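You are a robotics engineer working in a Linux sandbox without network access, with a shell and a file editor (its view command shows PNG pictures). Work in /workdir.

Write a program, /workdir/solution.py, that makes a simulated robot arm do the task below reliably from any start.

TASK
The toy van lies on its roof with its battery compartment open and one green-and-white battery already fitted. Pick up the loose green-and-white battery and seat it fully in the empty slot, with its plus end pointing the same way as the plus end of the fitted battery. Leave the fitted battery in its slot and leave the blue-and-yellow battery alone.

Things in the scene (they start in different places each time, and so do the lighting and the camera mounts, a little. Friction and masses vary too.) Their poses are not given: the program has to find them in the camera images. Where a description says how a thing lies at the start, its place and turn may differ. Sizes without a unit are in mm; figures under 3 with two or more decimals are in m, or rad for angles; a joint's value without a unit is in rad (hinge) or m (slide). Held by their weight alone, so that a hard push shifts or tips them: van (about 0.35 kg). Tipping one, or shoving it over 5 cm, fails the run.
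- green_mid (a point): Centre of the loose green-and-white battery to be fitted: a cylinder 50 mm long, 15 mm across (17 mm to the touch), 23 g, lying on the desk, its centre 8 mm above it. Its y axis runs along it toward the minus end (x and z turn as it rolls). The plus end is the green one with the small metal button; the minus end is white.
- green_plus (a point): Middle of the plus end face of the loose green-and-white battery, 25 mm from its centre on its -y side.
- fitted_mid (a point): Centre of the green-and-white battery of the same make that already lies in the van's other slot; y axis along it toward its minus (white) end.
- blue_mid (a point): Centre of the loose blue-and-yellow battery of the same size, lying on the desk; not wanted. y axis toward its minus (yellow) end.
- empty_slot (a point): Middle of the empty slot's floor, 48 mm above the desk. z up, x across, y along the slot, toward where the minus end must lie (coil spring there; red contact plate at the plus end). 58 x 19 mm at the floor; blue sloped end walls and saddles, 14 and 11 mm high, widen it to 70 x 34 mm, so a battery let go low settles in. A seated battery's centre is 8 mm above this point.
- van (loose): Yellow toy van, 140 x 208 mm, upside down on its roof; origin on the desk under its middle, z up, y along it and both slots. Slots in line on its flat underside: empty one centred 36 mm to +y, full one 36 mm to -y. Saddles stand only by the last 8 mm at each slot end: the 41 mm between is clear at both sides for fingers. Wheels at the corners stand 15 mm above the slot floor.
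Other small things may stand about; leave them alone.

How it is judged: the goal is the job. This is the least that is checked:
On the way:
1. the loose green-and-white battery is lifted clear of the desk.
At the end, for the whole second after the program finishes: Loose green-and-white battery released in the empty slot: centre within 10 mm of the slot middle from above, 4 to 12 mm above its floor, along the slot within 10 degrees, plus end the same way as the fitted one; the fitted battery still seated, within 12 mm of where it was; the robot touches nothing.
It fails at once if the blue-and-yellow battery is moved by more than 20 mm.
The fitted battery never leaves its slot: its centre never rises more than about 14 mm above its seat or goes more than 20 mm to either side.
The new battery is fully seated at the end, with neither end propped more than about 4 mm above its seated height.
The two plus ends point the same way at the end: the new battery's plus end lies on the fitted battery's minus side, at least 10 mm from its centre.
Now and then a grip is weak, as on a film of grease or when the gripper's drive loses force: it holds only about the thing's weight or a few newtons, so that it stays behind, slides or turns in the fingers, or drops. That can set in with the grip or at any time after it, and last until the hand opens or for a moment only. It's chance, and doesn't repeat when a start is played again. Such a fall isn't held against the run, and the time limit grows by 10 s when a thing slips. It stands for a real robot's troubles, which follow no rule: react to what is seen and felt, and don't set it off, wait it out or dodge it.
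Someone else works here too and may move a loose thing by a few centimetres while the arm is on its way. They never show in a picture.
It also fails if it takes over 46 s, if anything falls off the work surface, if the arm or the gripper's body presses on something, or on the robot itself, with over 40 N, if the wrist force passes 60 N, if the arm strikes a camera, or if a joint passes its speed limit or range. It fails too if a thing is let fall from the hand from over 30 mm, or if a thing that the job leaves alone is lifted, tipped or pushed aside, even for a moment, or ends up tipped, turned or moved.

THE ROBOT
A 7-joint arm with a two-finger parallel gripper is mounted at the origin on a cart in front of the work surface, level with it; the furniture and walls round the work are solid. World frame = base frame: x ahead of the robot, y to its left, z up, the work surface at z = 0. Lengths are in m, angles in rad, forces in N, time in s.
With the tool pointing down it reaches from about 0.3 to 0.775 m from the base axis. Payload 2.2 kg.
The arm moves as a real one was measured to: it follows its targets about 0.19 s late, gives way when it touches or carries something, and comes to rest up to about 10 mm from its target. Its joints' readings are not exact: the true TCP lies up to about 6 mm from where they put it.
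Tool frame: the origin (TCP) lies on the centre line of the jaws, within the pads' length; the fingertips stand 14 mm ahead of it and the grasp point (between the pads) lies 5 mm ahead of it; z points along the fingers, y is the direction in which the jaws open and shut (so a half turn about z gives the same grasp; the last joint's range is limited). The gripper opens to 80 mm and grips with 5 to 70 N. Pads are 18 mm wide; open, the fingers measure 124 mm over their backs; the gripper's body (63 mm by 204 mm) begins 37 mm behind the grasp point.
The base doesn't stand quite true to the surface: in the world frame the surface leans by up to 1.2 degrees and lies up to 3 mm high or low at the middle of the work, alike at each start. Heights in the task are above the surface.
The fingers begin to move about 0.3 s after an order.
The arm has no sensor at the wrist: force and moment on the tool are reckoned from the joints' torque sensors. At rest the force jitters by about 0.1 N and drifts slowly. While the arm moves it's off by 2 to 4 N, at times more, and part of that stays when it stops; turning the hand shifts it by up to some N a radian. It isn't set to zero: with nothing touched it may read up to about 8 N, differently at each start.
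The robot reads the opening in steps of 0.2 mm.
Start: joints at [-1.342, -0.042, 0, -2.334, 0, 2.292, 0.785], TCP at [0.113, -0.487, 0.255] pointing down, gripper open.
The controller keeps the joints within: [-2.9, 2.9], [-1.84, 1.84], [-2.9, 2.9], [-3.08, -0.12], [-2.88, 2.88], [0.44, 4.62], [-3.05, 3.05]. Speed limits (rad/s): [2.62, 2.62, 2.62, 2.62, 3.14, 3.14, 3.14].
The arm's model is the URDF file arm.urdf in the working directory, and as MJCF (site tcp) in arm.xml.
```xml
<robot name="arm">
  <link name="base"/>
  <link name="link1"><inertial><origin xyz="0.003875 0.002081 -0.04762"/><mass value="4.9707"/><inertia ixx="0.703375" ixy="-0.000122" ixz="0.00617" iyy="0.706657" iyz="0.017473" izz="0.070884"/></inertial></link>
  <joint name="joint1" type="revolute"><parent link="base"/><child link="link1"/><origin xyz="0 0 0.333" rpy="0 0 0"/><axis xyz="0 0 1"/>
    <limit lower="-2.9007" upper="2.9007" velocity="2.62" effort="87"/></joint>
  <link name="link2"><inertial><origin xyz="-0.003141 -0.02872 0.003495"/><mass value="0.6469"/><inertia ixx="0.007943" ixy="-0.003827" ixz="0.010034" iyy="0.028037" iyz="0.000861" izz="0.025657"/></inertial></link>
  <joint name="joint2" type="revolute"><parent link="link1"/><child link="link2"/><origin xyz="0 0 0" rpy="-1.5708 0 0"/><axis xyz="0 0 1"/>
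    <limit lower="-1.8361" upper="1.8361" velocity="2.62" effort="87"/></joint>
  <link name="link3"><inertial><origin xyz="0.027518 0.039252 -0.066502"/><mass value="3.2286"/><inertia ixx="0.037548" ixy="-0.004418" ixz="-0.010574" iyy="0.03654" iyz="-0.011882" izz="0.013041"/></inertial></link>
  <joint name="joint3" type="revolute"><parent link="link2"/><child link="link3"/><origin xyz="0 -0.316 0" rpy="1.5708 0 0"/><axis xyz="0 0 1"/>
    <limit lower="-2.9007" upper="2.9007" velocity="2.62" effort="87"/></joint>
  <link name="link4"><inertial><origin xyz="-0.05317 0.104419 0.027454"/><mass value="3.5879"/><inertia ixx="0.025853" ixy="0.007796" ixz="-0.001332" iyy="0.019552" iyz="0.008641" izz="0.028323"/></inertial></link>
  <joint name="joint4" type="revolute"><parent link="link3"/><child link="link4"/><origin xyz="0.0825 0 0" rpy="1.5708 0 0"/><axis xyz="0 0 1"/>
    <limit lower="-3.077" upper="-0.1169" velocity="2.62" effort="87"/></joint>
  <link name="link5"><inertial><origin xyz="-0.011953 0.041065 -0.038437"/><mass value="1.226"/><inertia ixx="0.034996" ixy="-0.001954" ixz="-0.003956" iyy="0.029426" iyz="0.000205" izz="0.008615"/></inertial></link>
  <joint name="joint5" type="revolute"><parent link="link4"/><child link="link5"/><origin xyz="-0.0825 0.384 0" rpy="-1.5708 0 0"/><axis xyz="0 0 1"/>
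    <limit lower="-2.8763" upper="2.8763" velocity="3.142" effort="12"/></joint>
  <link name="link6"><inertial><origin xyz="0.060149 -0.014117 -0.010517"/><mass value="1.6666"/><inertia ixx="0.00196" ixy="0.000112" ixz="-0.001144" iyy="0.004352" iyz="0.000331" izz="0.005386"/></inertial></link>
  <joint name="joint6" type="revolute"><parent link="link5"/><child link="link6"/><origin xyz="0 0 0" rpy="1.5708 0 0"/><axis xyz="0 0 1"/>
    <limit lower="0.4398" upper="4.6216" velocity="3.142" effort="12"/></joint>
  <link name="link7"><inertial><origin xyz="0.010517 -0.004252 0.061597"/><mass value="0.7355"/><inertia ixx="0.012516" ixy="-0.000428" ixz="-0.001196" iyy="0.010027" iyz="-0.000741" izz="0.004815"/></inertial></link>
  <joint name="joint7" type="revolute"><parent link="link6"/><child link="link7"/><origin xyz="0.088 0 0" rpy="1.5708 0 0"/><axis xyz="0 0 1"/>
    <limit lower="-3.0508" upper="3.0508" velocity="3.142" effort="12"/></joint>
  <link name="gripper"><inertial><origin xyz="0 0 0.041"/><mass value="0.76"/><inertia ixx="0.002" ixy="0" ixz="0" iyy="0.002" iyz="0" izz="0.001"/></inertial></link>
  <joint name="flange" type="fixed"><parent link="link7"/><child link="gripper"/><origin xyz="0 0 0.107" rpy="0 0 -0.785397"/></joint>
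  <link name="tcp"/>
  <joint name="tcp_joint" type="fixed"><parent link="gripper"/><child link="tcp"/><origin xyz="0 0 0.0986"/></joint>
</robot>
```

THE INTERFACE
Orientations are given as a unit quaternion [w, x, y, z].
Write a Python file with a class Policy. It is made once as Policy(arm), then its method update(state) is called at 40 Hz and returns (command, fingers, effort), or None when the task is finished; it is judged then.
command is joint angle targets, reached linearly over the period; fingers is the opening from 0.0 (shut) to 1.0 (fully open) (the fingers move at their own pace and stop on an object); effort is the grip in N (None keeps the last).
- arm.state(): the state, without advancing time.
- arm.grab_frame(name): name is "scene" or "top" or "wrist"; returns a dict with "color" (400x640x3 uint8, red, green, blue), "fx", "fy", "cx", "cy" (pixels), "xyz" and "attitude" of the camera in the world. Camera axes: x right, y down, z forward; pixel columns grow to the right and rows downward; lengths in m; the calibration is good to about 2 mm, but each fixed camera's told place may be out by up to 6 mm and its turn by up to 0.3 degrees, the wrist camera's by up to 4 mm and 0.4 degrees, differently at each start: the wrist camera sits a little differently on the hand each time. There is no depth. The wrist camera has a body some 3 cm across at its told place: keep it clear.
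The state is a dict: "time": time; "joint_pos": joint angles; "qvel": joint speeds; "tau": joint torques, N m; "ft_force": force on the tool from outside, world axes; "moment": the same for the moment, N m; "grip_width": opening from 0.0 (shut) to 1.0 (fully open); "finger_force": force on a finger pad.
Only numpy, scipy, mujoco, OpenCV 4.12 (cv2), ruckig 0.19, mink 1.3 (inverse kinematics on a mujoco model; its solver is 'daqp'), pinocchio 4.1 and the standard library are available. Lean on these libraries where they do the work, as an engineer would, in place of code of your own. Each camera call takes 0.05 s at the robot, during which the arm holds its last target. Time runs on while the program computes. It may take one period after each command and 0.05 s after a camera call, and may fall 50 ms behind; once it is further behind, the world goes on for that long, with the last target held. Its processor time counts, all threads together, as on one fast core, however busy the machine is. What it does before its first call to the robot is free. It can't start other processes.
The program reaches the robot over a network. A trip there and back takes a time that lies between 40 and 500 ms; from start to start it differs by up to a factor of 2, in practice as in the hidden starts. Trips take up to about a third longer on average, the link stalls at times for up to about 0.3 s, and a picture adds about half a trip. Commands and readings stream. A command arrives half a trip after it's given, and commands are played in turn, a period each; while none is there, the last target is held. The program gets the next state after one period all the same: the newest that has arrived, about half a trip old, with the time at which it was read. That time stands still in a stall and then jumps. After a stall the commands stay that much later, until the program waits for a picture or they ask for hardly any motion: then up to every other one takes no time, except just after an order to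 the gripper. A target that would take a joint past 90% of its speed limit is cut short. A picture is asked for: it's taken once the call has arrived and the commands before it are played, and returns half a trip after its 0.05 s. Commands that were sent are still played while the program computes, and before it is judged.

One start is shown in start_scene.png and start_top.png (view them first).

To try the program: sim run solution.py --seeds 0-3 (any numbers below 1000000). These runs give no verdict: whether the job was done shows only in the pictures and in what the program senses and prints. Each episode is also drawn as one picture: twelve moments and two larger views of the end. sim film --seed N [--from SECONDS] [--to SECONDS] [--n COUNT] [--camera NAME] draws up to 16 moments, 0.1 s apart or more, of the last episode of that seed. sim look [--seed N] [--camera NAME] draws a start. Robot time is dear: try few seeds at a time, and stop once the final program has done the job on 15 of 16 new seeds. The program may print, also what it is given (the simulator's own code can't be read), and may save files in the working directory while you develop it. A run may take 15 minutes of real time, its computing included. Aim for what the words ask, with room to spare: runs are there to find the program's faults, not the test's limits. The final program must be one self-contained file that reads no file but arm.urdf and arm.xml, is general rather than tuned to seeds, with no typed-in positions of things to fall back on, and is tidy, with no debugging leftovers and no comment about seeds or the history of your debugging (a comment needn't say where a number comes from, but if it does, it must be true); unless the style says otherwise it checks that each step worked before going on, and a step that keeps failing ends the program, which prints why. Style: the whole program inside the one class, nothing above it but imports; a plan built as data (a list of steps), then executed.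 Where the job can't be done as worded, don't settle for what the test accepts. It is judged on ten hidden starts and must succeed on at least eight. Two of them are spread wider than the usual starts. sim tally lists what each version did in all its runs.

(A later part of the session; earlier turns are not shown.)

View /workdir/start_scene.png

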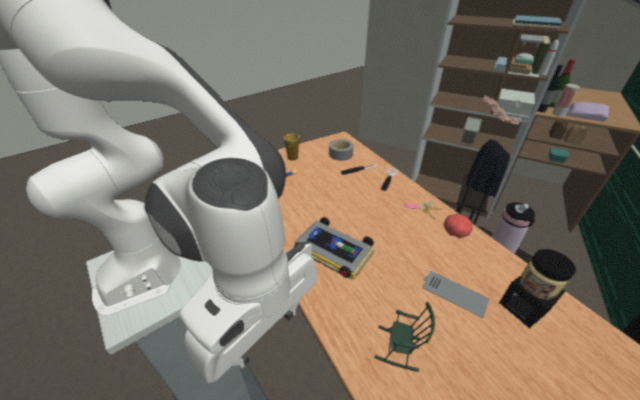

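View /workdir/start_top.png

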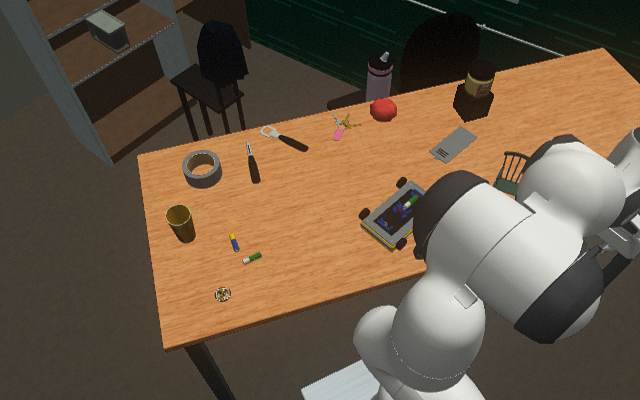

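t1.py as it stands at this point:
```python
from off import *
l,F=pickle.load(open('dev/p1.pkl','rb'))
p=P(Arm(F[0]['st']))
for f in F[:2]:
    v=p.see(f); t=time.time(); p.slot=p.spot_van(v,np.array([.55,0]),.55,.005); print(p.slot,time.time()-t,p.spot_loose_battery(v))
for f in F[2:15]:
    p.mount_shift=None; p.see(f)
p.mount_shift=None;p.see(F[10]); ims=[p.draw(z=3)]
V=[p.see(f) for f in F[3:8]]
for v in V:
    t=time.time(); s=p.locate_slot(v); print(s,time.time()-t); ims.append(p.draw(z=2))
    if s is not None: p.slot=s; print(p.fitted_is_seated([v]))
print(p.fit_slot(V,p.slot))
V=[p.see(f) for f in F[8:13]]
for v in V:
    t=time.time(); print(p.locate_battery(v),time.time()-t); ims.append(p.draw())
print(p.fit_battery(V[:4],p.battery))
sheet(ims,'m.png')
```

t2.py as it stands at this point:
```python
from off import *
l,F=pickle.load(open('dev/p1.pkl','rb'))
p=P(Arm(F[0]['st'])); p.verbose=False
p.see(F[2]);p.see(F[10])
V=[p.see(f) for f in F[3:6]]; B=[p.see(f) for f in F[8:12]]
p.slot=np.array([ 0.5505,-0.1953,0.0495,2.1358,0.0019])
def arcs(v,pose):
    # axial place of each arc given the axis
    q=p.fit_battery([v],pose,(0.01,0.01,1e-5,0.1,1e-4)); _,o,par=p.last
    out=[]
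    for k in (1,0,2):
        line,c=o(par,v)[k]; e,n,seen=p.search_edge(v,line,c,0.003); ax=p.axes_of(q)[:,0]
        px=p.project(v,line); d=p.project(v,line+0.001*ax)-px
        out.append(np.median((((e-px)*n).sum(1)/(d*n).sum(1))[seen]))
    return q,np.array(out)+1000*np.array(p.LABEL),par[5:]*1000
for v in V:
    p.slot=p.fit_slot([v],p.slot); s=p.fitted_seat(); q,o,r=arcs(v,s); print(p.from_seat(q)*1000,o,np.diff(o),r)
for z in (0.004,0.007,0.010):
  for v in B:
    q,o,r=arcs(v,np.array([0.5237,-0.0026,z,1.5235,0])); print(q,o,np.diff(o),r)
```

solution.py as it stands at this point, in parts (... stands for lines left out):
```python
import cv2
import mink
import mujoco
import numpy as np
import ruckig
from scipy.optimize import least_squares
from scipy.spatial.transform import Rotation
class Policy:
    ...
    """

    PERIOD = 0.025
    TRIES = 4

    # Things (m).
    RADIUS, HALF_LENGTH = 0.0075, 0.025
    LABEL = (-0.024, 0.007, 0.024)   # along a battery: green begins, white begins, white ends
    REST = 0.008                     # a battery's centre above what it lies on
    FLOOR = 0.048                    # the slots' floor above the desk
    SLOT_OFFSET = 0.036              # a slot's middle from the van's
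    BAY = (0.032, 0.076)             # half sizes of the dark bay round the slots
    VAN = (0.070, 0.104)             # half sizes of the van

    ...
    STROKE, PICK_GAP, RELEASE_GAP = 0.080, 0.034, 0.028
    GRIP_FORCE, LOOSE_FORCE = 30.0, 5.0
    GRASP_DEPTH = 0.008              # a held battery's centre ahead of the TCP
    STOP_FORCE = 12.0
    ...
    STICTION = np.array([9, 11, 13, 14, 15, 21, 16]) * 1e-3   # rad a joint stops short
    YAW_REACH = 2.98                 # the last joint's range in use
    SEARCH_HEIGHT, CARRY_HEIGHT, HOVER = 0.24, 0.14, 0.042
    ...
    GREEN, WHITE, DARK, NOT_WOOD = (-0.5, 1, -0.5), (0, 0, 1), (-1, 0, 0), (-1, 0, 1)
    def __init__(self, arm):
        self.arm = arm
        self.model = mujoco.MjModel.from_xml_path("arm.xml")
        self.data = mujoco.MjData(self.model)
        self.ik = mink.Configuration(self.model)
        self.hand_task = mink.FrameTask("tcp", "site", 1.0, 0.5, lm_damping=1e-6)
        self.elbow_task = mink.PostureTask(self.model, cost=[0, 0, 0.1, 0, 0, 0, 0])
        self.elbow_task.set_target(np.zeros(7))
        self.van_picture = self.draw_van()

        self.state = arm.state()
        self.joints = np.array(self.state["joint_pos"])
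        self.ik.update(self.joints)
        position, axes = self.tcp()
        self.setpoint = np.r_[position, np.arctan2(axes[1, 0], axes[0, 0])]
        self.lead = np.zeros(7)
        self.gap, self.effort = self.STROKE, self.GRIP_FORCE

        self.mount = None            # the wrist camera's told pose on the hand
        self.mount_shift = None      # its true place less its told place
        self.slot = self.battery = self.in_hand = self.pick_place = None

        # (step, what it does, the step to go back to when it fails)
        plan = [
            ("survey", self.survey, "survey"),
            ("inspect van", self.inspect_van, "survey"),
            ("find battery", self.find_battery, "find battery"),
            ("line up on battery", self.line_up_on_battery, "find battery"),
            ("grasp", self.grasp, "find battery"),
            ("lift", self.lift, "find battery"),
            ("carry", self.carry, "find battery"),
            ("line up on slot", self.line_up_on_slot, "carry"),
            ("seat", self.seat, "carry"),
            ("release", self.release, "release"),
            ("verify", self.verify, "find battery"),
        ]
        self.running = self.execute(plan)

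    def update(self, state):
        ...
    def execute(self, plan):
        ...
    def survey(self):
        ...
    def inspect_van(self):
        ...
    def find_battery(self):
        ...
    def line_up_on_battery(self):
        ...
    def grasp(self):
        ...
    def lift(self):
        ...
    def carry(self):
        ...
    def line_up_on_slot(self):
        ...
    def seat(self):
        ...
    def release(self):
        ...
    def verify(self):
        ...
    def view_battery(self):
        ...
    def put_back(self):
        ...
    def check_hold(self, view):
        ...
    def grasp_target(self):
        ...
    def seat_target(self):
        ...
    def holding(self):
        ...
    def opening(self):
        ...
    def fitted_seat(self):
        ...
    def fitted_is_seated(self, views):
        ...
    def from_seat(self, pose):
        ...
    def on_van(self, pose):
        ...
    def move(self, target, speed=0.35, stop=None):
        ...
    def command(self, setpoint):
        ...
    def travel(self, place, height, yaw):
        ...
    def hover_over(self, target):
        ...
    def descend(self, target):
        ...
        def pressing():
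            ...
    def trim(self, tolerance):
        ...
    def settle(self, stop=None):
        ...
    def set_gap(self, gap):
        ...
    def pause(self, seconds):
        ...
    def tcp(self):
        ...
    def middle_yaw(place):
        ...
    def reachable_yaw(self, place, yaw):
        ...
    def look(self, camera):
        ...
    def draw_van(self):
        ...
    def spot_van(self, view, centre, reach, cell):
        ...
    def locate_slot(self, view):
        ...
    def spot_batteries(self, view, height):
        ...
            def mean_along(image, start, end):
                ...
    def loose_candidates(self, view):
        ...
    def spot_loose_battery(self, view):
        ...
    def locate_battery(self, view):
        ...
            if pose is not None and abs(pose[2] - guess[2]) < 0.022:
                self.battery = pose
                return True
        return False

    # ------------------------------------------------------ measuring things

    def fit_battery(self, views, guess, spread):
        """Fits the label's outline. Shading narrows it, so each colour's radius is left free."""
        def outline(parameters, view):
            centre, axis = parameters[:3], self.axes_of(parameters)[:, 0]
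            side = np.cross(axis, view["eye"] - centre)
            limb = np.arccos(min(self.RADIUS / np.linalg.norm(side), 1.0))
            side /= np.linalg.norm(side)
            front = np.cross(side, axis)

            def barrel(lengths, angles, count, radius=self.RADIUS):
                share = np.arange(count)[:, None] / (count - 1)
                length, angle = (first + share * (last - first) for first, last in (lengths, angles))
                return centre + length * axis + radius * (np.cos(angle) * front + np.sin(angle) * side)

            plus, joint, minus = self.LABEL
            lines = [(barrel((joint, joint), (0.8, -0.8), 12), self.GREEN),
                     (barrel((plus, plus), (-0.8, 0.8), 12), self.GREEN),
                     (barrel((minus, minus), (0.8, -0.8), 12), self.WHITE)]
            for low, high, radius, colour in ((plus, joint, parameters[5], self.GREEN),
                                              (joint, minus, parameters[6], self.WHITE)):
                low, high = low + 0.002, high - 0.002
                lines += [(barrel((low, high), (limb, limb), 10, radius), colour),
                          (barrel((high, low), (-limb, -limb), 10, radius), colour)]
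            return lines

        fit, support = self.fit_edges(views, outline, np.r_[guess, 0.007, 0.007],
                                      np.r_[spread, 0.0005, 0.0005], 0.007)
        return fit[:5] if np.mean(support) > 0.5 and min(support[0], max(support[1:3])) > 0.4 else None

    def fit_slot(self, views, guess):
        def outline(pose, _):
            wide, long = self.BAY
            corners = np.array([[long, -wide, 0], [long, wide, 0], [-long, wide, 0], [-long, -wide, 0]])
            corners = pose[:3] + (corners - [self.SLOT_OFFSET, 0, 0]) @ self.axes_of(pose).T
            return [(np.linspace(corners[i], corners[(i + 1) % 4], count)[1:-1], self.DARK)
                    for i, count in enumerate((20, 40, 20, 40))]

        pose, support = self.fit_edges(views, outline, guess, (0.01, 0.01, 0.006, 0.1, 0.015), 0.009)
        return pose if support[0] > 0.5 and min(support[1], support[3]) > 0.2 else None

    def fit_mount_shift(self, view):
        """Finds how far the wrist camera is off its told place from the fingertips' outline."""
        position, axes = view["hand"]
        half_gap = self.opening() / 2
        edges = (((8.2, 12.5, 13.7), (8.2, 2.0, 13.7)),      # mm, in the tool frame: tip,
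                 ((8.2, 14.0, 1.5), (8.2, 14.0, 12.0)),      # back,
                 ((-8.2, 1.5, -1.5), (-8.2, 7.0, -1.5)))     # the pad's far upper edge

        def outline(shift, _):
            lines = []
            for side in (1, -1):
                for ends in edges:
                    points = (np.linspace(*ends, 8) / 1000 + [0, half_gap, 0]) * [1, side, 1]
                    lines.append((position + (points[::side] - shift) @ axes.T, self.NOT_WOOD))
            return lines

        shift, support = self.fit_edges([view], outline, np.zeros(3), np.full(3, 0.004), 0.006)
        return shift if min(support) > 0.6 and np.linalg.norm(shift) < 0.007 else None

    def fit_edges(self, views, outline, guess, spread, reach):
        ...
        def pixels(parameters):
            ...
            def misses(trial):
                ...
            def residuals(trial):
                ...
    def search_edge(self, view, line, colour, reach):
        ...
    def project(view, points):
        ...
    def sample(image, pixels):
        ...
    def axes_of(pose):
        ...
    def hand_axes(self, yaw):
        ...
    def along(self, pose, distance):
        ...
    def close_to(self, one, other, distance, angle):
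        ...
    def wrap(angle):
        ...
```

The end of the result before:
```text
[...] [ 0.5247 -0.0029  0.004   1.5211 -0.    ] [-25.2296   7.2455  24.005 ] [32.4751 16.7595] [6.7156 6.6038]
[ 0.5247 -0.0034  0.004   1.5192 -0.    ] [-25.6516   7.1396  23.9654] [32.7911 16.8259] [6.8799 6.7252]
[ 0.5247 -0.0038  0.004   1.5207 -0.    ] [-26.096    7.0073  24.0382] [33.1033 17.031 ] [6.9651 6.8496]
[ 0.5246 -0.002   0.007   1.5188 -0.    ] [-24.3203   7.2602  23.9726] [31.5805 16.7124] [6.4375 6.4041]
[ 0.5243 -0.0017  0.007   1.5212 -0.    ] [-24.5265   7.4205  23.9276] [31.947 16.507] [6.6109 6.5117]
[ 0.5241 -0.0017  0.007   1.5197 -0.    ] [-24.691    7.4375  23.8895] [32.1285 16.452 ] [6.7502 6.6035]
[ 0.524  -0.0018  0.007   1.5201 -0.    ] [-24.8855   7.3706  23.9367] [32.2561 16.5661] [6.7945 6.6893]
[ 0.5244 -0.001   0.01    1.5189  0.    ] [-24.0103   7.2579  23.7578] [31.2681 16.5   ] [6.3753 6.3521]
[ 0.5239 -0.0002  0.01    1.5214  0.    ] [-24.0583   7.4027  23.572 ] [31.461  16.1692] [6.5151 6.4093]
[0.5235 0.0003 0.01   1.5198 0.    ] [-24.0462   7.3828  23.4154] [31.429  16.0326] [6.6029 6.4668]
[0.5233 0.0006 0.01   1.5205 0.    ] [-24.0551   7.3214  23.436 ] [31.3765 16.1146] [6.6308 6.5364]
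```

```bash
cd /workdir; sed -i 's/LABEL = (-0.024, 0.007, 0.024)/LABEL = (-0.024, 0.0076, 0.024)/' solution.py; sed -i 's/print(p.from_seat(q)\*1000/print(p.slot,p.from_seat(q)*1000/; s/p.verbose=False/p.verbose=True/; s/for z in (0.004,0.007,0.010)/for z in ()/' t2.py; python3 t2.py
```

```text
   fit fit_mount_shift [-0.0023  0.0056  0.0057] [0.38 0.88 0.38 0.   1.   0.38] 0.019
   fit fit_mount_shift [0.001  0.0025 0.0026] [1. 1. 1. 1. 1. 1.] 0.018
   fit fit_slot [ 0.5511 -0.1967  0.051   2.1308 -0.0502] [1.   0.97 0.   0.97] 0.018
   fit fit_battery [ 0.5878 -0.2546  0.0627  2.1339 -0.0502  0.0068  0.007 ] [1. 1. 1. 1. 1. 1. 1.] 0.036
[ 0.5511 -0.1967  0.051   2.1308 -0.0502] [-69.0577  -0.3257   0.1579] [-23.1162   7.3578  23.5688] [30.474 16.211] [6.7869 7.0178]
   fit fit_slot [ 0.551  -0.1961  0.0499  2.1324 -0.0877] [1.   0.97 0.72 0.61] 0.018
   fit fit_battery [ 0.5867 -0.2531  0.0642  2.1318 -0.0877  0.0067  0.007 ] [1.  0.  1.  1.  0.9 1.  1. ] 0.037
[ 0.551  -0.1961  0.0499  2.1324 -0.0877] [-68.2003   0.1328   0.3651] [-21.012    7.9133  23.4749] [28.9254 15.5616] [6.6903 7.0103]
   fit fit_slot [ 0.5507 -0.1953  0.0489  2.1324 -0.0263] [1.   1.   0.33 1.  ] 0.017
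   fit fit_battery [ 0.5885 -0.2547  0.0588  2.1401 -0.0263  0.0068  0.0072] [1.  1.  1.  0.9 0.9 1.  1. ] 0.035
[ 0.5507 -0.1953  0.0489  2.1324 -0.0263] [-70.6517  -0.4275   0.0383] [-23.5729   7.3395  23.9015] [30.9125 16.562 ] [6.8061 7.1936]
```

```bash
cd /workdir; python3 - <<'E'
s=open('solution.py').read()
a=s.index("    def fit_slot("); b=s.index("    def fit_mount_shift(")
s=s[:a]+'''    def fit_slot(self, views, guess):
        """Fits the rim of the dark bay, less the stretch that the far end wall hides."""
        wide, long = self.BAY
        inset, wall = 0.003, 0.024
        rim = [np.linspace((long, inset - wide, 0), (long, wide - inset, 0), 20),
               np.linspace((long - inset, wide, 0), (inset - long, wide, 0), 40),
               np.linspace((inset - long, -wide, 0), (long - inset, -wide, 0), 40),
               np.linspace((-long, wide - inset, 0), (-long, wall, 0), 4),
               np.linspace((-long, -wall, 0), (-long, inset - wide, 0), 4)]

        def outline(pose, _):
            axes = self.axes_of(pose)
            return [(pose[:3] + (line - [self.SLOT_OFFSET, 0, 0]) @ axes.T, self.DARK) for line in rim]

        pose, support = self.fit_edges(views, outline, guess, (0.01, 0.01, 0.006, 0.1, 0.015), 0.009)
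        return pose if support[0] > 0.5 and min(support[1:3]) > 0.2 else None

'''+s[b:]
s=s.replace("def fit_battery(self, views, guess, spread):","def fit_battery(self, views, guess, spread=(0.01, 0.01, 0.005, 0.2, 0.1)):")
open('solution.py','w').write(s)
E
python3 t2.py; python3 t1.py | grep -v mount
```

```text
   fit fit_mount_shift [-0.0023  0.0056  0.0057] [0.38 0.88 0.38 0.   1.   0.38] 0.021
   fit fit_mount_shift [0.001  0.0025 0.0026] [1. 1. 1. 1. 1. 1.] 0.018
   fit fit_slot [ 0.5511 -0.1964  0.0492  2.1353  0.0028] [1. 1. 1. 1. 1.] 0.012
   fit fit_battery [ 0.5899 -0.2569  0.057   2.1357  0.0028  0.0069  0.0071] [1. 1. 1. 1. 1. 1. 1.] 0.034
[ 0.5511 -0.1964  0.0492  2.1353  0.0028] [-71.8842  -0.3743  -0.0002] [-24.7798   7.4712  24.4157] [32.2511 16.9445] [6.9147 7.1245]
   fit fit_slot [ 0.5505 -0.1953  0.0496  2.1357  0.0007] [1. 1. 1. 1. 1.] 0.011
   fit fit_battery [ 0.5893 -0.2558  0.0575  2.1393  0.0007  0.0069  0.0072] [1.  1.  1.  0.9 0.9 1.  1. ] 0.034
[ 0.5505 -0.1953  0.0496  2.1357  0.0007] [-71.8592  -0.3564  -0.    ] [-24.7749   7.4737  24.3872] [32.2486 16.9135] [6.9417 7.1503]
   fit fit_slot [ 0.5502 -0.1948  0.0498  2.1359 -0.0019] [1. 1. 1. 1. 1.] 0.012
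   fit fit_battery [ 0.589  -0.2552  0.0579  2.1409 -0.0019  0.0069  0.0072] [1.  1.  1.  0.9 0.9 1.  1. ] 0.037
[ 0.5502 -0.1948  0.0498  2.1359 -0.0019] [-71.7659  -0.436    0.0006] [-24.6072   7.446   24.4999] [32.0532 17.0539] [6.8621 7.2023]
[ 0.5399 -0.1851  0.048   2.0944  0.    ] 0.2834038734436035 [0.5146 0.0066 0.008  1.4475 0.    ]
[ 0.5468 -0.1869  0.048   2.0944  0.    ] 0.2478947639465332 None
   fit fit_slot [ 0.5511 -0.1964  0.049   2.1351  0.0018] [1. 1. 1. 1. 1.] 0.013
[ 0.5511 -0.1964  0.049   2.1351  0.0018] 0.07206082344055176
   fit fit_battery [ 0.5898 -0.2569  0.0576  2.1342 -0.0258  0.0069  0.0071] [1. 1. 1. 1. 1. 1. 1.] 0.029
True
   fit fit_slot [ 0.5505 -0.1953  0.0495  2.1356  0.0001] [1. 1. 1. 1. 1.] 0.012
[ 0.5505 -0.1953  0.0495  2.1356  0.0001] 0.07052063941955566
   fit fit_battery [ 0.5891 -0.2556  0.0582  2.1381 -0.0227  0.0069  0.0072] [1.  1.  1.  1.  0.9 1.  1. ] 0.034
True
   fit fit_slot [ 0.5502 -0.1948  0.0498  2.1358 -0.002 ] [1. 1. 1. 1. 1.] 0.015
[ 0.5502 -0.1948  0.0498  2.1358 -0.002 ] 0.07316088676452637
   fit fit_battery [ 0.5887 -0.2549  0.0584  2.1394 -0.0182  0.0068  0.0072] [1.  1.  1.  0.9 0.9 1.  1. ] 0.037
True
None 0.05781698226928711
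None 0.059639692306518555
   fit fit_slot [ 0.5502 -0.1948  0.0496  2.1349 -0.0065] [0.73 0.88 0.88 0.6  0.6 ] 0.04
[ 0.5502 -0.1948  0.0496  2.1349 -0.0065]
   fit fit_battery [ 0.5246 -0.002   0.0076  1.5188 -0.0023  0.0064  0.0064] [1. 1. 1. 1. 1. 1. 1.] 0.031
True 0.03896975517272949
   fit fit_battery [ 0.5241 -0.0014  0.0081  1.5217 -0.0045  0.0066  0.0065] [1. 1. 1. 1. 1. 1. 1.] 0.037
True 0.043830156326293945
   fit fit_battery [ 0.5239 -0.0014  0.008   1.5192 -0.0069  0.0067  0.0066] [0.92 1.   1.   1.   0.9  1.   0.9 ] 0.038
True 0.04483199119567871
   fit fit_battery [ 0.5237 -0.0013  0.0081  1.5193 -0.0082  0.0067  0.0067] [0.92 1.   0.92 1.   0.9  1.   0.7 ] 0.038
True 0.044791221618652344
   fit fit_battery [ 0.5238 -0.0014  0.008   1.5178 -0.0087  0.0067  0.0066] [0.92 1.   0.92 1.   0.9  1.   0.7 ] 0.04
True 0.04700613021850586
   fit fit_battery [ 0.5242 -0.0023  0.0069  1.5148 -0.0214  0.0067  0.0066] [0.98 1.   0.96 1.   0.92 1.   0.92] 0.114
[ 0.5242 -0.0023  0.0069  1.5148 -0.0214]
```

```bash
cd /workdir; sed -i 's/LABEL = (-0.024, 0.0076, 0.024)/LABEL = (-0.0245, 0.0075, 0.0245)/' solution.py
cat > wrap.txt <<'E'

_Base = Policy
import pickle, os, time as _t
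class Policy(_Base):
    def __init__(s, arm):
        s.frames=[]; s.log=[]; s.tag=os.urandom(2).hex(); s.cur=''
        np.set_printoptions(precision=1,suppress=True,linewidth=200)
        class A:
            def state(_): return arm.state()
            def grab_frame(_,n):
                f=arm.grab_frame(n); s.frames.append(dict(f,name=n,st=s.state,step=s.cur)); return f
        super().__init__(A()); print('tag',s.tag)
    def execute(s,plan):
        def w(n,fn):
            def g():
                s.cur=n
                r=yield from fn()
                def P(p): return None if p is None else np.r_[p[:3]*1000,np.degrees(p[3:])]
                x=P(s.in_hand) if n in('lift','carry','line up on slot','seat') else ''
                y=s.from_seat(s.battery)*1000 if n in('seat','verify') and s.battery is not None else ''
                print(f"{s.state['time']:.1f} {n}: err",1000*(s.tcp()[0]-s.setpoint[:3]),'Fz %.1f w %.1f'%(s.state['ft_force'][2],s.opening()*1000),'slot',P(s.slot) if n in('survey','inspect van','carry','line up on slot','seat','verify') else '','bat',P(s.battery),x,y, s.mount_shift*1000 if n=='grasp' and s.mount_shift is not None else '')
                return r
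            return g
        return super().execute([(n,w(n,f),b) for n,f,b in plan])
    def update(s,st):
        r=super().update(st)
        if r is None or (st['time']>44.5 and len(s.log)%200==0):
            pickle.dump((s.log,s.frames),open(f'dev/{s.tag}.pkl','wb'))
        s.log.append((st,s.setpoint.copy(),s.joints.copy(),s.lead.copy(),s.cur,s.gap))
        return r
E
cat > go.sh <<'E'
cat solution.py wrap.txt $2 > dbg.py; sim run dbg.py --seeds $1
E
sh go.sh 1-2
```

```text
seed 1: ran (42.95 s, 0.3 s of it while the program computed)
  peaks (forces smoothed over 0.04 s; joint_speed as a share of its limit): {'wrist_N': 16.91, 'joint_speed': 0.5}
  printed:
    tag 496f
    0.0 survey: err [ 0.  0. -0.] Fz -1.2 w 79.9 slot [ 539.9 -185.1   48.   120.     0. ] bat [514.7   6.9   8.   83.    0. ]   
    3.6 inspect van: err [ 0.7  4.  -1.3] Fz -1.6 w 79.9 slot [ 547.4 -199.1   51.4  122.3    0.3] bat [514.7   6.9   8.   83.    0. ]   
    5.6 find battery: err [-2.6  1.8 -7.3] Fz -0.9 w 79.9 slot  bat [524.4  -3.1   4.4  87.2  -0.2]   
    8.3 line up on battery: err [  1.3 -13.5   2.8] Fz -1.0 w 33.9 slot  bat [523.   -3.3   5.3  87.2  -0.8]   
    13.3 grasp: err [ 4.3 -6.3  5.2] Fz 12.2 w 33.9 slot  bat [523.   -3.3   5.3  87.2  -0.8]   [1.  2.5 2.7]
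    13.3 s: 'grasp' failed: the hand met something on the way down.
    15.0 find battery: err [ 0.8 13.3 -0.4] Fz -1.7 w 33.9 slot  bat [524.5  -3.4   4.4  87.2  -0.2]   
    17.8 line up on battery: err [15.9 12.9 12.5] Fz 0.2 w 33.9 slot  bat [523.6  -3.8   5.5  87.4  -0.2]   
    22.8 grasp: err [4.6 7.8 5. ] Fz 11.2 w 33.9 slot  bat [523.6  -3.8   5.5  87.4  -0.2]   [1.  2.5 2.7]
    22.8 s: 'grasp' failed: the hand met something on the way down.
    24.5 find battery: err [  0.4 -12.9  -0.3] Fz -1.8 w 33.9 slot  bat [523.6  -3.2   4.2  87.2  -0.3]   
    27.3 line up on battery: err [ 16.2 -12.2  12.2] Fz -2.3 w 33.9 slot  bat [522.7  -3.6   5.3  87.4  -0.7]   
    32.1 grasp: err [ 4.4 -6.6  5.3] Fz 11.5 w 33.9 slot  bat [522.7  -3.6   5.3  87.4  -0.7]   [1.  2.5 2.7]
    32.1 s: 'grasp' failed: the hand met something on the way down.
    33.9 find battery: err [ 0.7 13.3 -0.4] Fz -2.1 w 33.9 slot  bat [524.5  -3.5   4.3  87.2  -0.2]   
    36.6 line up on battery: err [16.  13.  12.6] Fz -1.3 w 33.9 slot  bat [523.6  -3.8   5.5  87.4  -0.2]   
    41.4 grasp: err [4.5 7.1 5. ] Fz 11.6 w 33.9 slot  bat [523.6  -3.8   5.5  87.4  -0.2]   [1.  2.5 2.7]
    Giving up: 'grasp' failed 4 times: the hand met something on the way down.
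seed 2: ran (44.68 s, 0.3 s of it while the program computed)
  peaks (forces smoothed over 0.04 s; joint_speed as a share of its limit): {'wrist_N': 16.87, 'joint_speed': 0.39}; upsets: ['green was moved 19 mm at 5.4 s']
  printed:
    tag c6f5
    0.0 survey: err [0. 0. 0.] Fz -4.3 w 79.9 slot [ 618.8 -288.3   48.    60.     0. ] bat [569.7 119.8   8.  157.1   0. ]   
    3.4 inspect van: err [ 0.9  4.9 -1.5] Fz -4.1 w 79.9 slot [ 613.9 -290.8   48.    63.1   -0.1] bat [569.7 119.8   8.  157.1   0. ]   
    6.3 find battery: err [3.1 3.6 5.2] Fz -4.7 w 79.9 slot  bat [586.5 111.5   1.5 159.7   0.1]   
    9.2 line up on battery: err [  4.  -15.7   2.8] Fz -4.8 w 33.9 slot  bat [584.5 111.5   3.6 160.1  -0.1]   
    14.1 grasp: err [ 4.6 -6.7  5.1] Fz 9.2 w 34.1 slot  bat [584.5 111.5   3.6 160.1  -0.1]   [ 2.5 -0.   1.9]
    14.1 s: 'grasp' failed: the hand met something on the way down.
    15.9 find battery: err [-1.8 14.   0.5] Fz -4.2 w 33.9 slot  bat [590.9 127.6   1.8 155.4   0. ]   
    18.7 line up on battery: err [12.  16.9 14.4] Fz -4.4 w 33.9 slot  bat [589.9 126.    3.6 155.6  -0.1]   
    23.6 grasp: err [2.4 4.8 5.2] Fz 3.8 w 33.9 slot  bat [589.9 126.    3.6 155.6  -0.1]   [ 2.5 -0.   1.9]
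    23.6 s: 'grasp' failed: the hand met something on the way down.
    25.4 find battery: err [ 2.3 -4.7  0.5] Fz -4.8 w 33.9 slot  bat [590.4 127.    2.1 155.2   0. ]   
    28.4 line up on battery: err [ 18.3 -12.3  14.2] Fz -4.5 w 33.9 slot  bat [589.5 126.4   3.1 155.4  -0.3]   
    33.5 grasp: err [ 4.1 -6.2  5.5] Fz 7.8 w 34.1 slot  bat [589.5 126.4   3.1 155.4  -0.3]   [ 2.5 -0.   1.9]
    33.5 s: 'grasp' failed: the hand met something on the way down.
    35.4 find battery: err [-2.5 13.9  0.6] Fz -5.6 w 33.9 slot  bat [595.1 140.4   1.2 153.4   0.1]   
    38.2 line up on battery: err [-2.5 13.4  1.9] Fz -3.7 w 33.9 slot  bat [594.1 139.5   3.5 153.7   0. ]   
    43.2 grasp: err [1.1 9.1 5.3] Fz 5.3 w 33.9 slot  bat [594.1 139.5   3.5 153.7   0. ]   [ 2.5 -0.   1.9]
    Giving up: 'grasp' failed 4 times: the hand met something on the way down.
seed 1 drawn, picture: /workdir/pics/film_4_1.png
seed 2 drawn, picture: /workdir/pics/film_4_2.png
2 run
```

```bash
cd /workdir; cat > an4.py <<'E'
import pickle,numpy as np,sys
np.set_printoptions(precision=1,suppress=True,linewidth=200,sign=' ')
l,F=pickle.load(open(f'dev/{sys.argv[1]}.pkl','rb'))
for st,x,q,ld,c,g in l[::int(sys.argv[4])]:
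    if float(sys.argv[2])<st['time']<float(sys.argv[3]): print('%.2f'%st['time'],x[:3]*1000,'e',(st['joint_pos']-q)*1000,'lead',ld*1000,'v %.3f'%abs(st['qvel']).max(),st['ft_force'])
E
python3 an4.py 496f 4.8 13.4 5
```

```text
4.82 [516.7  -2.8 144.1] e [-184.    23.7    7.4  170.5    0.  -143.9 -463.7] lead [  9.   11.   -6.5 -14.   -0.2  21.   16. ] v 1.566 [-2.5  1.  -1.4]
4.93 [ 514.8    6.2  140.3] e [-126.7   15.7    8.5  109.7   -0.   -99.4 -325.4] lead [  9.   11.   -6.5 -14.   -0.2  21.   16. ] v 1.485 [-2.7  2.9 -1.7]
5.08 [ 514.7    6.9  140. ] e [ -50.    15.8    8.5   43.4    0.   -43.5 -145.1] lead [  9.   11.   -6.5 -14.   -0.2  21.   16. ] v 1.056 [-3.6  2.8 -2.2]
5.20 [ 514.7    6.9  140. ] e [ -8.6  15.8   8.5  12.7   0.  -15.6 -45.7] lead [  9.   11.   -6.5 -14.   -0.2  21.   16. ] v 0.528 [-2.   4.5 -1.4]
5.31 [ 514.7    6.9  140. ] e [ 2.8 15.8  8.5  4.3  0.  -7.8 -9.4] lead [  9.   11.   -6.5 -14.   -0.2  21.   16. ] v 0.175 [-2.7  3.8 -1. ]
5.45 [ 514.7    6.9  140. ] e [ 3.  15.8  4.6  3.8 -0.  -6.5  0.8] lead [  9.   11.   -6.5 -14.   -0.2  21.   16. ] v 0.042 [-3.2  1.2 -0.2]
5.53 [ 514.7    6.9  140. ] e [ 3.  15.8  1.7  3.8  0.  -6.2  1.5] lead [  9.   11.   -6.5 -14.   -0.2  21.   16. ] v 0.026 [-1.9  3.  -0.8]
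5.91 [ 514.9    6.7  138. ] e [  3.5  10.9   0.2   3.2   0.  -10.5   5. ] lead [ 4.5 11.  -6.5 -8.2 -0.2 21.  -3. ] v 0.001 [-3.6  2.7 -0.8]
6.03 [ 516.4    5.2  125.1] e [  6.5 -22.4   0.2  -1.4   0.  -39.1  19.3] lead [ -9.   11.   -6.5  14.   -0.2  21.  -16. ] v 0.001 [-3.8  2.6 -0.6]
6.15 [ 519.     2.4  101.7] e [ 11.8 -84.1   0.2 -13.3   0.  -87.6  44.9] lead [ -9.   11.   -6.5  14.   -0.2  21.  -16. ] v 0.035 [-4.3  3.  -1.1]
6.29 [521.8  -0.5  77. ] e [  14.7 -150.    -1.6  -29.8    0.  -118.5   67.4] lead [ -9.   11.   -6.5  14.   -0.2  21.  -16. ] v 0.195 [-4.2  4.2 -1.2]
6.41 [523.8  -2.5  59.3] e [  10.9 -184.6   -3.2  -42.9    0.  -124.    69.7] lead [ -9.   11.   -6.5  14.   -0.2  21.  -16. ] v 0.308 [-2.4  3.1  0.9]
6.54 [524.3  -3.1  54.5] e [   3.5 -150.3   -3.8  -43.4    0.   -83.    48.2] lead [ -9.   11.   -6.5  14.   -0.2  21.  -16. ] v 0.467 [-1.8  4.1 -0.8]
6.66 [524.4  -3.1  54.4] e [ -1.8 -91.2  -3.8 -32.6   0.  -37.1  26. ] lead [ -9.   11.   -6.5  14.   -0.2  21.  -16. ] v 0.521 [-3.6  2.8 -0.9]
6.79 [524.4  -3.1  54.4] e [ -5.4 -31.4  -3.8 -13.7   0.   -3.4   9.6] lead [ -9.   11.   -6.5  14.   -0.2  21.  -16. ] v 0.344 [-1.7  2.7 -2.9]
6.92 [524.4  -3.1  54.4] e [-6.4 -2.2 -3.8  2.   0.   5.2  3.8] lead [ -9.   11.   -6.5  14.   -0.2  21.  -16. ] v 0.103 [-1.1  2.8 -2.1]
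7.05 [524.4  -3.1  54.4] e [-6.3  2.3 -3.8  8.8  0.   5.2  2.3] lead [ -9.   11.   -6.5  14.   -0.2  21.  -16. ] v 0.034 [-1.1  1.7 -1.5]
7.16 [524.4  -3.1  54.4] e [-6.3  2.3 -3.8 11.7  0.   5.2  1.8] lead [ -9.   11.   -6.5  14.   -0.2  21.  -16. ] v 0.017 [-3.5  1.9 -1.4]
7.28 [524.4  -3.1  54.4] e [-6.4  2.4 -3.8 12.6  0.   5.2  1.6] lead [  9.  -11.   13.  -14.   -0.2 -21.  -17.8] v 0.002 [-3.6  1.6 -1.3]
7.42 [524.4  -3.1  54.4] e [-6.2  2.4 -3.  12.3  0.   4.5  0. ] lead [  9.  -11.   13.  -14.   -0.2 -21.  -17.8] v 0.105 [-3.4 -0.5 -0.1]
7.55 [524.4  -3.1  54.4] e [-2.2  2.3 10.4  5.3  0.  -4.1 -5.6] lead [  9.  -11.   13.  -14.   -0.2 -21.  -17.8] v 0.082 [-2.8  2.  -1.7]
7.67 [524.4  -3.1  54.4] e [ 5.2  2.3 15.5  0.2  0.  -4.1 -5.6] lead [  9.  -11.   13.  -14.   -0.2 -21.  -17.8] v 0.047 [-1.4  2.1 -1.3]
7.79 [524.4  -3.1  54.4] e [ 7.5  2.3 15.9 -0.9  0.  -4.1 -5.6] lead [ -9.  -13.3 -13.  -14.   -0.2  21.   16. ] v 0.003 [-1.2  1.8  0.1]
7.90 [524.4  -3.1  54.4] e [ 7.6  2.3 15.9 -0.9  0.  -4.1 -5.6] lead [ -9.  -13.3 -13.  -14.   -0.2  21.   16. ] v 0.003 [-1.2  1.7 -0.1]
8.04 [524.4  -3.1  54.4] e [ 6.7  1.4  8.1 -0.8  0.  -0.5  2.6] lead [ -9.  -13.3 -13.  -14.   -0.2  21.   16. ] v 0.165 [-3.4  3.1 -0.2]
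8.17 [524.4  -3.1  54.4] e [-3.2 -2.4 -7.7 -0.8  0.   2.2  4.2] lead [ -9.  -13.3 -13.  -14.   -0.2  21.   16. ] v 0.102 [-1.5  1.8 -1.2]
8.28 [524.4  -3.1  54.4] e [-11.6  -4.7 -11.1  -0.8   0.    2.2   4.2] lead [ -9.  -13.3 -13.  -14.   -0.2  21.   16. ] v 0.044 [-4.   1.3 -1.2]
8.61 [524.3  -3.1  53.4] e [-13.   -8.  -11.1  -1.3   0.    0.2   4.2] lead [ -9.    0.9 -13.   -9.6  -0.2  21.   16. ] v 0.002 [-3.3  2.1 -0.7]
8.78 [524.   -3.2  46.9] e [-13.  -24.5 -11.1  -4.4   0.  -13.2   4.1] lead [ -9.   11.  -13.   14.   -0.2  21.   16. ] v 0.001 [-3.3  2.3 -1.1]
8.89 [523.7  -3.2  39.4] e [-12.9 -43.5 -11.1  -8.3   0.  -28.4   4. ] lead [ -9.   11.  -13.   14.   -0.2  21.   16. ] v 0.008 [-3.3  2.1 -0.3]
9.02 [523.4  -3.2  31.9] e [-12.9 -58.9 -11.1 -11.6   0.  -39.2   3.9] lead [ -9.   11.  -13.   14.   -0.2  21.   16. ] v 0.081 [-2.8  1.6 -1.8]
9.14 [523.1  -3.2  24.5] e [-12.8 -67.4 -11.1 -11.4   0.  -43.3   3.8] lead [ -9.   11.  -13.   14.   -0.2  21.   16. ] v 0.112 [-2.5  1.5  0.4]
9.28 [523.   -3.3  21.3] e [-12.8 -57.8 -11.1  -9.3   0.  -34.5   3.7] lead [ -9.   11.  -13.   14.   -0.2  21.   16. ] v 0.153 [-3.5  3.7 -2.5]
9.36 [523.   -3.3  20.9] e [-12.8 -45.6 -11.1  -7.2   0.  -24.7   3.7] lead [ -9.   11.  -13.   14.   -0.2  21.   16. ] v 0.165 [-2.9  1.8 -0.3]
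9.53 [523.   -3.3  18.5] e [-12.8 -26.3 -11.1  -3.1   0.  -11.    3.7] lead [ -9.   11.  -13.   14.   -0.2  21.   16. ] v 0.127 [-2.7  3.5 -0.7]
9.64 [523.   -3.3  16. ] e [-12.8 -22.4 -11.1  -0.9   0.  -10.8   3.7] lead [ -9.   11.  -13.   14.   -0.2  21.   16. ] v 0.057 [-2.5  2.7 -0.3]
9.78 [523.   -3.3  13.6] e [-12.8 -23.9 -11.1   0.4   0.  -13.5   3.7] lead [ -9.   11.  -13.   14.   -0.2  21.   16. ] v 0.026 [-3.8  2.9  0.5]
9.89 [523.   -3.3  13.3] e [-12.8 -21.4 -11.1   1.8   0.  -11.6   3.7] lead [ -9.   11.  -13.   14.   -0.2  21.   16. ] v 0.032 [-4.   2.8 -1. ]
10.02 [523.   -3.3  13.3] e [-12.8 -16.4 -11.1   3.1   0.   -7.7   3.7] lead [ -9.   11.  -13.   14.   -0.2  21.   16. ] v 0.046 [-3.4  2.3 -1.3]
10.15 [523.   -3.3  13.3] e [-12.8 -10.7 -11.1   4.8  -0.   -4.1   3.7] lead [ -9.   11.  -13.   14.   -0.2  21.   16. ] v 0.033 [-1.7  2.1 -0. ]
10.23 [523.   -3.3  13.3] e [-12.8  -8.5 -11.1   5.7   0.   -3.2   3.7] lead [ -9.   11.  -13.   14.   -0.2  21.   16. ] v 0.019 [-1.5  1.7 -1.2]
10.39 [523.   -3.3  13.3] e [-12.8  -8.  -11.1   6.1   0.   -3.1   3.7] lead [ -9.   11.  -13.   14.   -0.2  21.   16. ] v 0.001 [-2.8  1.8  0.5]
10.52 [523.   -3.3  13.3] e [-12.8  -8.  -11.1   6.1   0.   -3.1   3.7] lead [ -9.   11.  -13.   14.   -0.2  21.   16. ] v 0.001 [-2.6  1.9  1. ]
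10.64 [523.   -3.3  13.3] e [-12.8  -8.  -11.1   6.1   0.   -3.2   3.7] lead [ -9.   11.  -13.   14.   -0.2  21.   16. ] v 0.001 [-2.5  1.9  0.8]
10.77 [523.   -3.3  13.3] e [-12.8  -8.  -11.1   6.1   0.   -3.1   3.7] lead [  9.   17.6  13.  -14.   -0.2  24.2 -16. ] v 0.000 [-2.4  1.9  0.7]
10.90 [523.   -3.3  13.3] e [-12.6  -7.7 -10.1   5.7  -0.   -3.2   2.2] lead [  9.   17.6  13.  -14.   -0.2  24.2 -16. ] v 0.168 [ 0.1 -7.   7.6]
11.03 [523.   -3.3  13.3] e [ -9.9  -7.7  -7.9   5.4  -0.2  -3.1 -20.2] lead [  9.   17.6  13.  -14.   -0.2  24.2 -16. ] v 0.115 [-1.2 -6.5 10. ]
11.14 [523.   -3.3  13.3] e [ -9.2  -7.7  -7.9   5.4  -0.2  -3.1 -28.6] lead [  9.   17.6  13.  -14.   -0.2  24.2 -16. ] v 0.040 [-1.6 -6.9  9.2]
11.28 [523.   -3.3  13.3] e [ -9.   -7.7  -7.9   5.4  -0.2  -3.1 -31.6] lead [  9.   17.6  13.  -14.   -0.2  24.2 -16. ] v 0.011 [-2.  -7.7  9.7]
11.40 [523.   -3.3  13.3] e [ -9.   -7.7  -7.8   5.4  -0.2  -3.1 -32.5] lead [  9.   17.6  13.  -14.   -0.2  24.2 -16. ] v 0.005 [-1.5 -7.8  9.9]
11.52 [523.   -3.3  13.3] e [ -9.   -7.7  -7.8   5.4  -0.2  -3.1 -32.8] lead [  9.   17.6  13.  -14.   -0.2  24.2 -16. ] v 0.001 [-1.4 -7.9  9.9]
11.63 [523.   -3.3  13.3] e [ -9.   -7.7  -7.8   5.4  -0.2  -3.1 -32.9] lead [  9.   17.6  13.  -14.   -0.2  24.2 -16. ] v 0.001 [-1.4 -7.8  9.9]
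11.76 [523.   -3.3  13.3] e [ -9.   -7.7  -7.8   5.4  -0.2  -3.1 -32.9] lead [  9.   17.6  13.  -14.   -0.2  24.2 -16. ] v 0.001 [-1.4 -7.9  9.7]
11.89 [523.   -3.3  13.3] e [ -9.   -7.7  -7.8   5.4  -0.2  -3.1 -32.9] lead [  9.   17.6  13.  -14.   -0.2  24.2 -16. ] v 0.001 [-1.3 -8.   9.7]
12.01 [523.   -3.3  13.3] e [ -9.   -7.7  -7.8   5.4  -0.2  -3.2 -33. ] lead [ 14.4  17.6  20.8 -19.4  -0.2  27.3  16.9] v 0.001 [-1.4 -8.1  9.8]
12.13 [523.   -3.3  13.3] e [ -9.   -7.7  -7.8   5.4  -0.2  -3.1 -32.9] lead [ 14.4  17.6  20.8 -19.4  -0.2  27.3  16.9] v 0.001 [-1.5 -8.1  9.7]
12.28 [523.   -3.3  13.3] e [ -8.6  -7.9  -5.4   4.9  -0.2  -3.2 -33. ] lead [ 14.4  17.6  20.8 -19.4  -0.2  27.3  16.9] v 0.021 [-1.9 -8.9 11.7]
12.37 [523.   -3.3  13.3] e [ -7.8  -8.   -4.1   4.7  -0.2  -3.1 -32.9] lead [ 14.4  17.6  20.8 -19.4  -0.2  27.3  16.9] v 0.010 [-2.  -9.1 11.5]
12.48 [523.   -3.3  13.3] e [ -7.4  -8.   -3.9   4.6  -0.2  -3.1 -32.9] lead [ 14.4  17.6  20.8 -19.4  -0.2  27.3  16.9] v 0.001 [ -2.  -10.2  12. ]
12.64 [523.   -3.3  13.3] e [ -7.4  -8.   -3.9   4.6  -0.2  -3.1 -32.9] lead [ 14.4  17.6  20.8 -19.4  -0.2  27.3  16.9] v 0.001 [ -2.  -10.2  12.1]
12.76 [523.   -3.3  13.3] e [ -7.4  -8.   -3.9   4.6  -0.2  -3.1 -32.9] lead [ 14.4  17.6  20.8 -19.4  -0.2  27.3  16.9] v 0.000 [ -2.  -10.   12.2]
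12.88 [523.   -3.3  13.3] e [ -7.4  -8.   -3.9   4.6  -0.2  -3.1 -32.9] lead [ 14.4  17.6  20.8 -19.4  -0.2  27.3  16.9] v 0.001 [ -1.9 -10.2  12.2]
13.03 [523.   -3.3  13.3] e [ -7.4  -8.   -3.9   4.6  -0.2  -3.2 -32.9] lead [ 14.4  17.6  20.8 -19.4  -0.2  27.3  16.9] v 0.001 [ -2.  -10.1  12.2]
13.14 [523.   -3.3  13.3] e [ -7.4  -8.   -3.9   4.6  -0.2  -3.1 -32.9] lead [ 14.4  17.6  20.8 -19.4  -0.2  27.3  16.9] v 0.001 [ -2.  -10.2  12.3]
13.27 [523.   -3.3  13.3] e [ -7.4  -8.   -3.9   4.6  -0.2  -3.1 -32.9] lead [ 14.4  17.6  20.8 -19.4  -0.2  27.3  16.9] v 0.001 [ -2.  -10.1  12.1]
13.38 [523.   -3.3  15.3] e [ -7.4  -2.7  -3.9   6.4  -0.2   0.4 -32.9] lead [ 14.4  -2.3  20.8 -19.4  -0.2  -1.2  16.9] v 0.001 [ -2.  -10.1  12.2]
```

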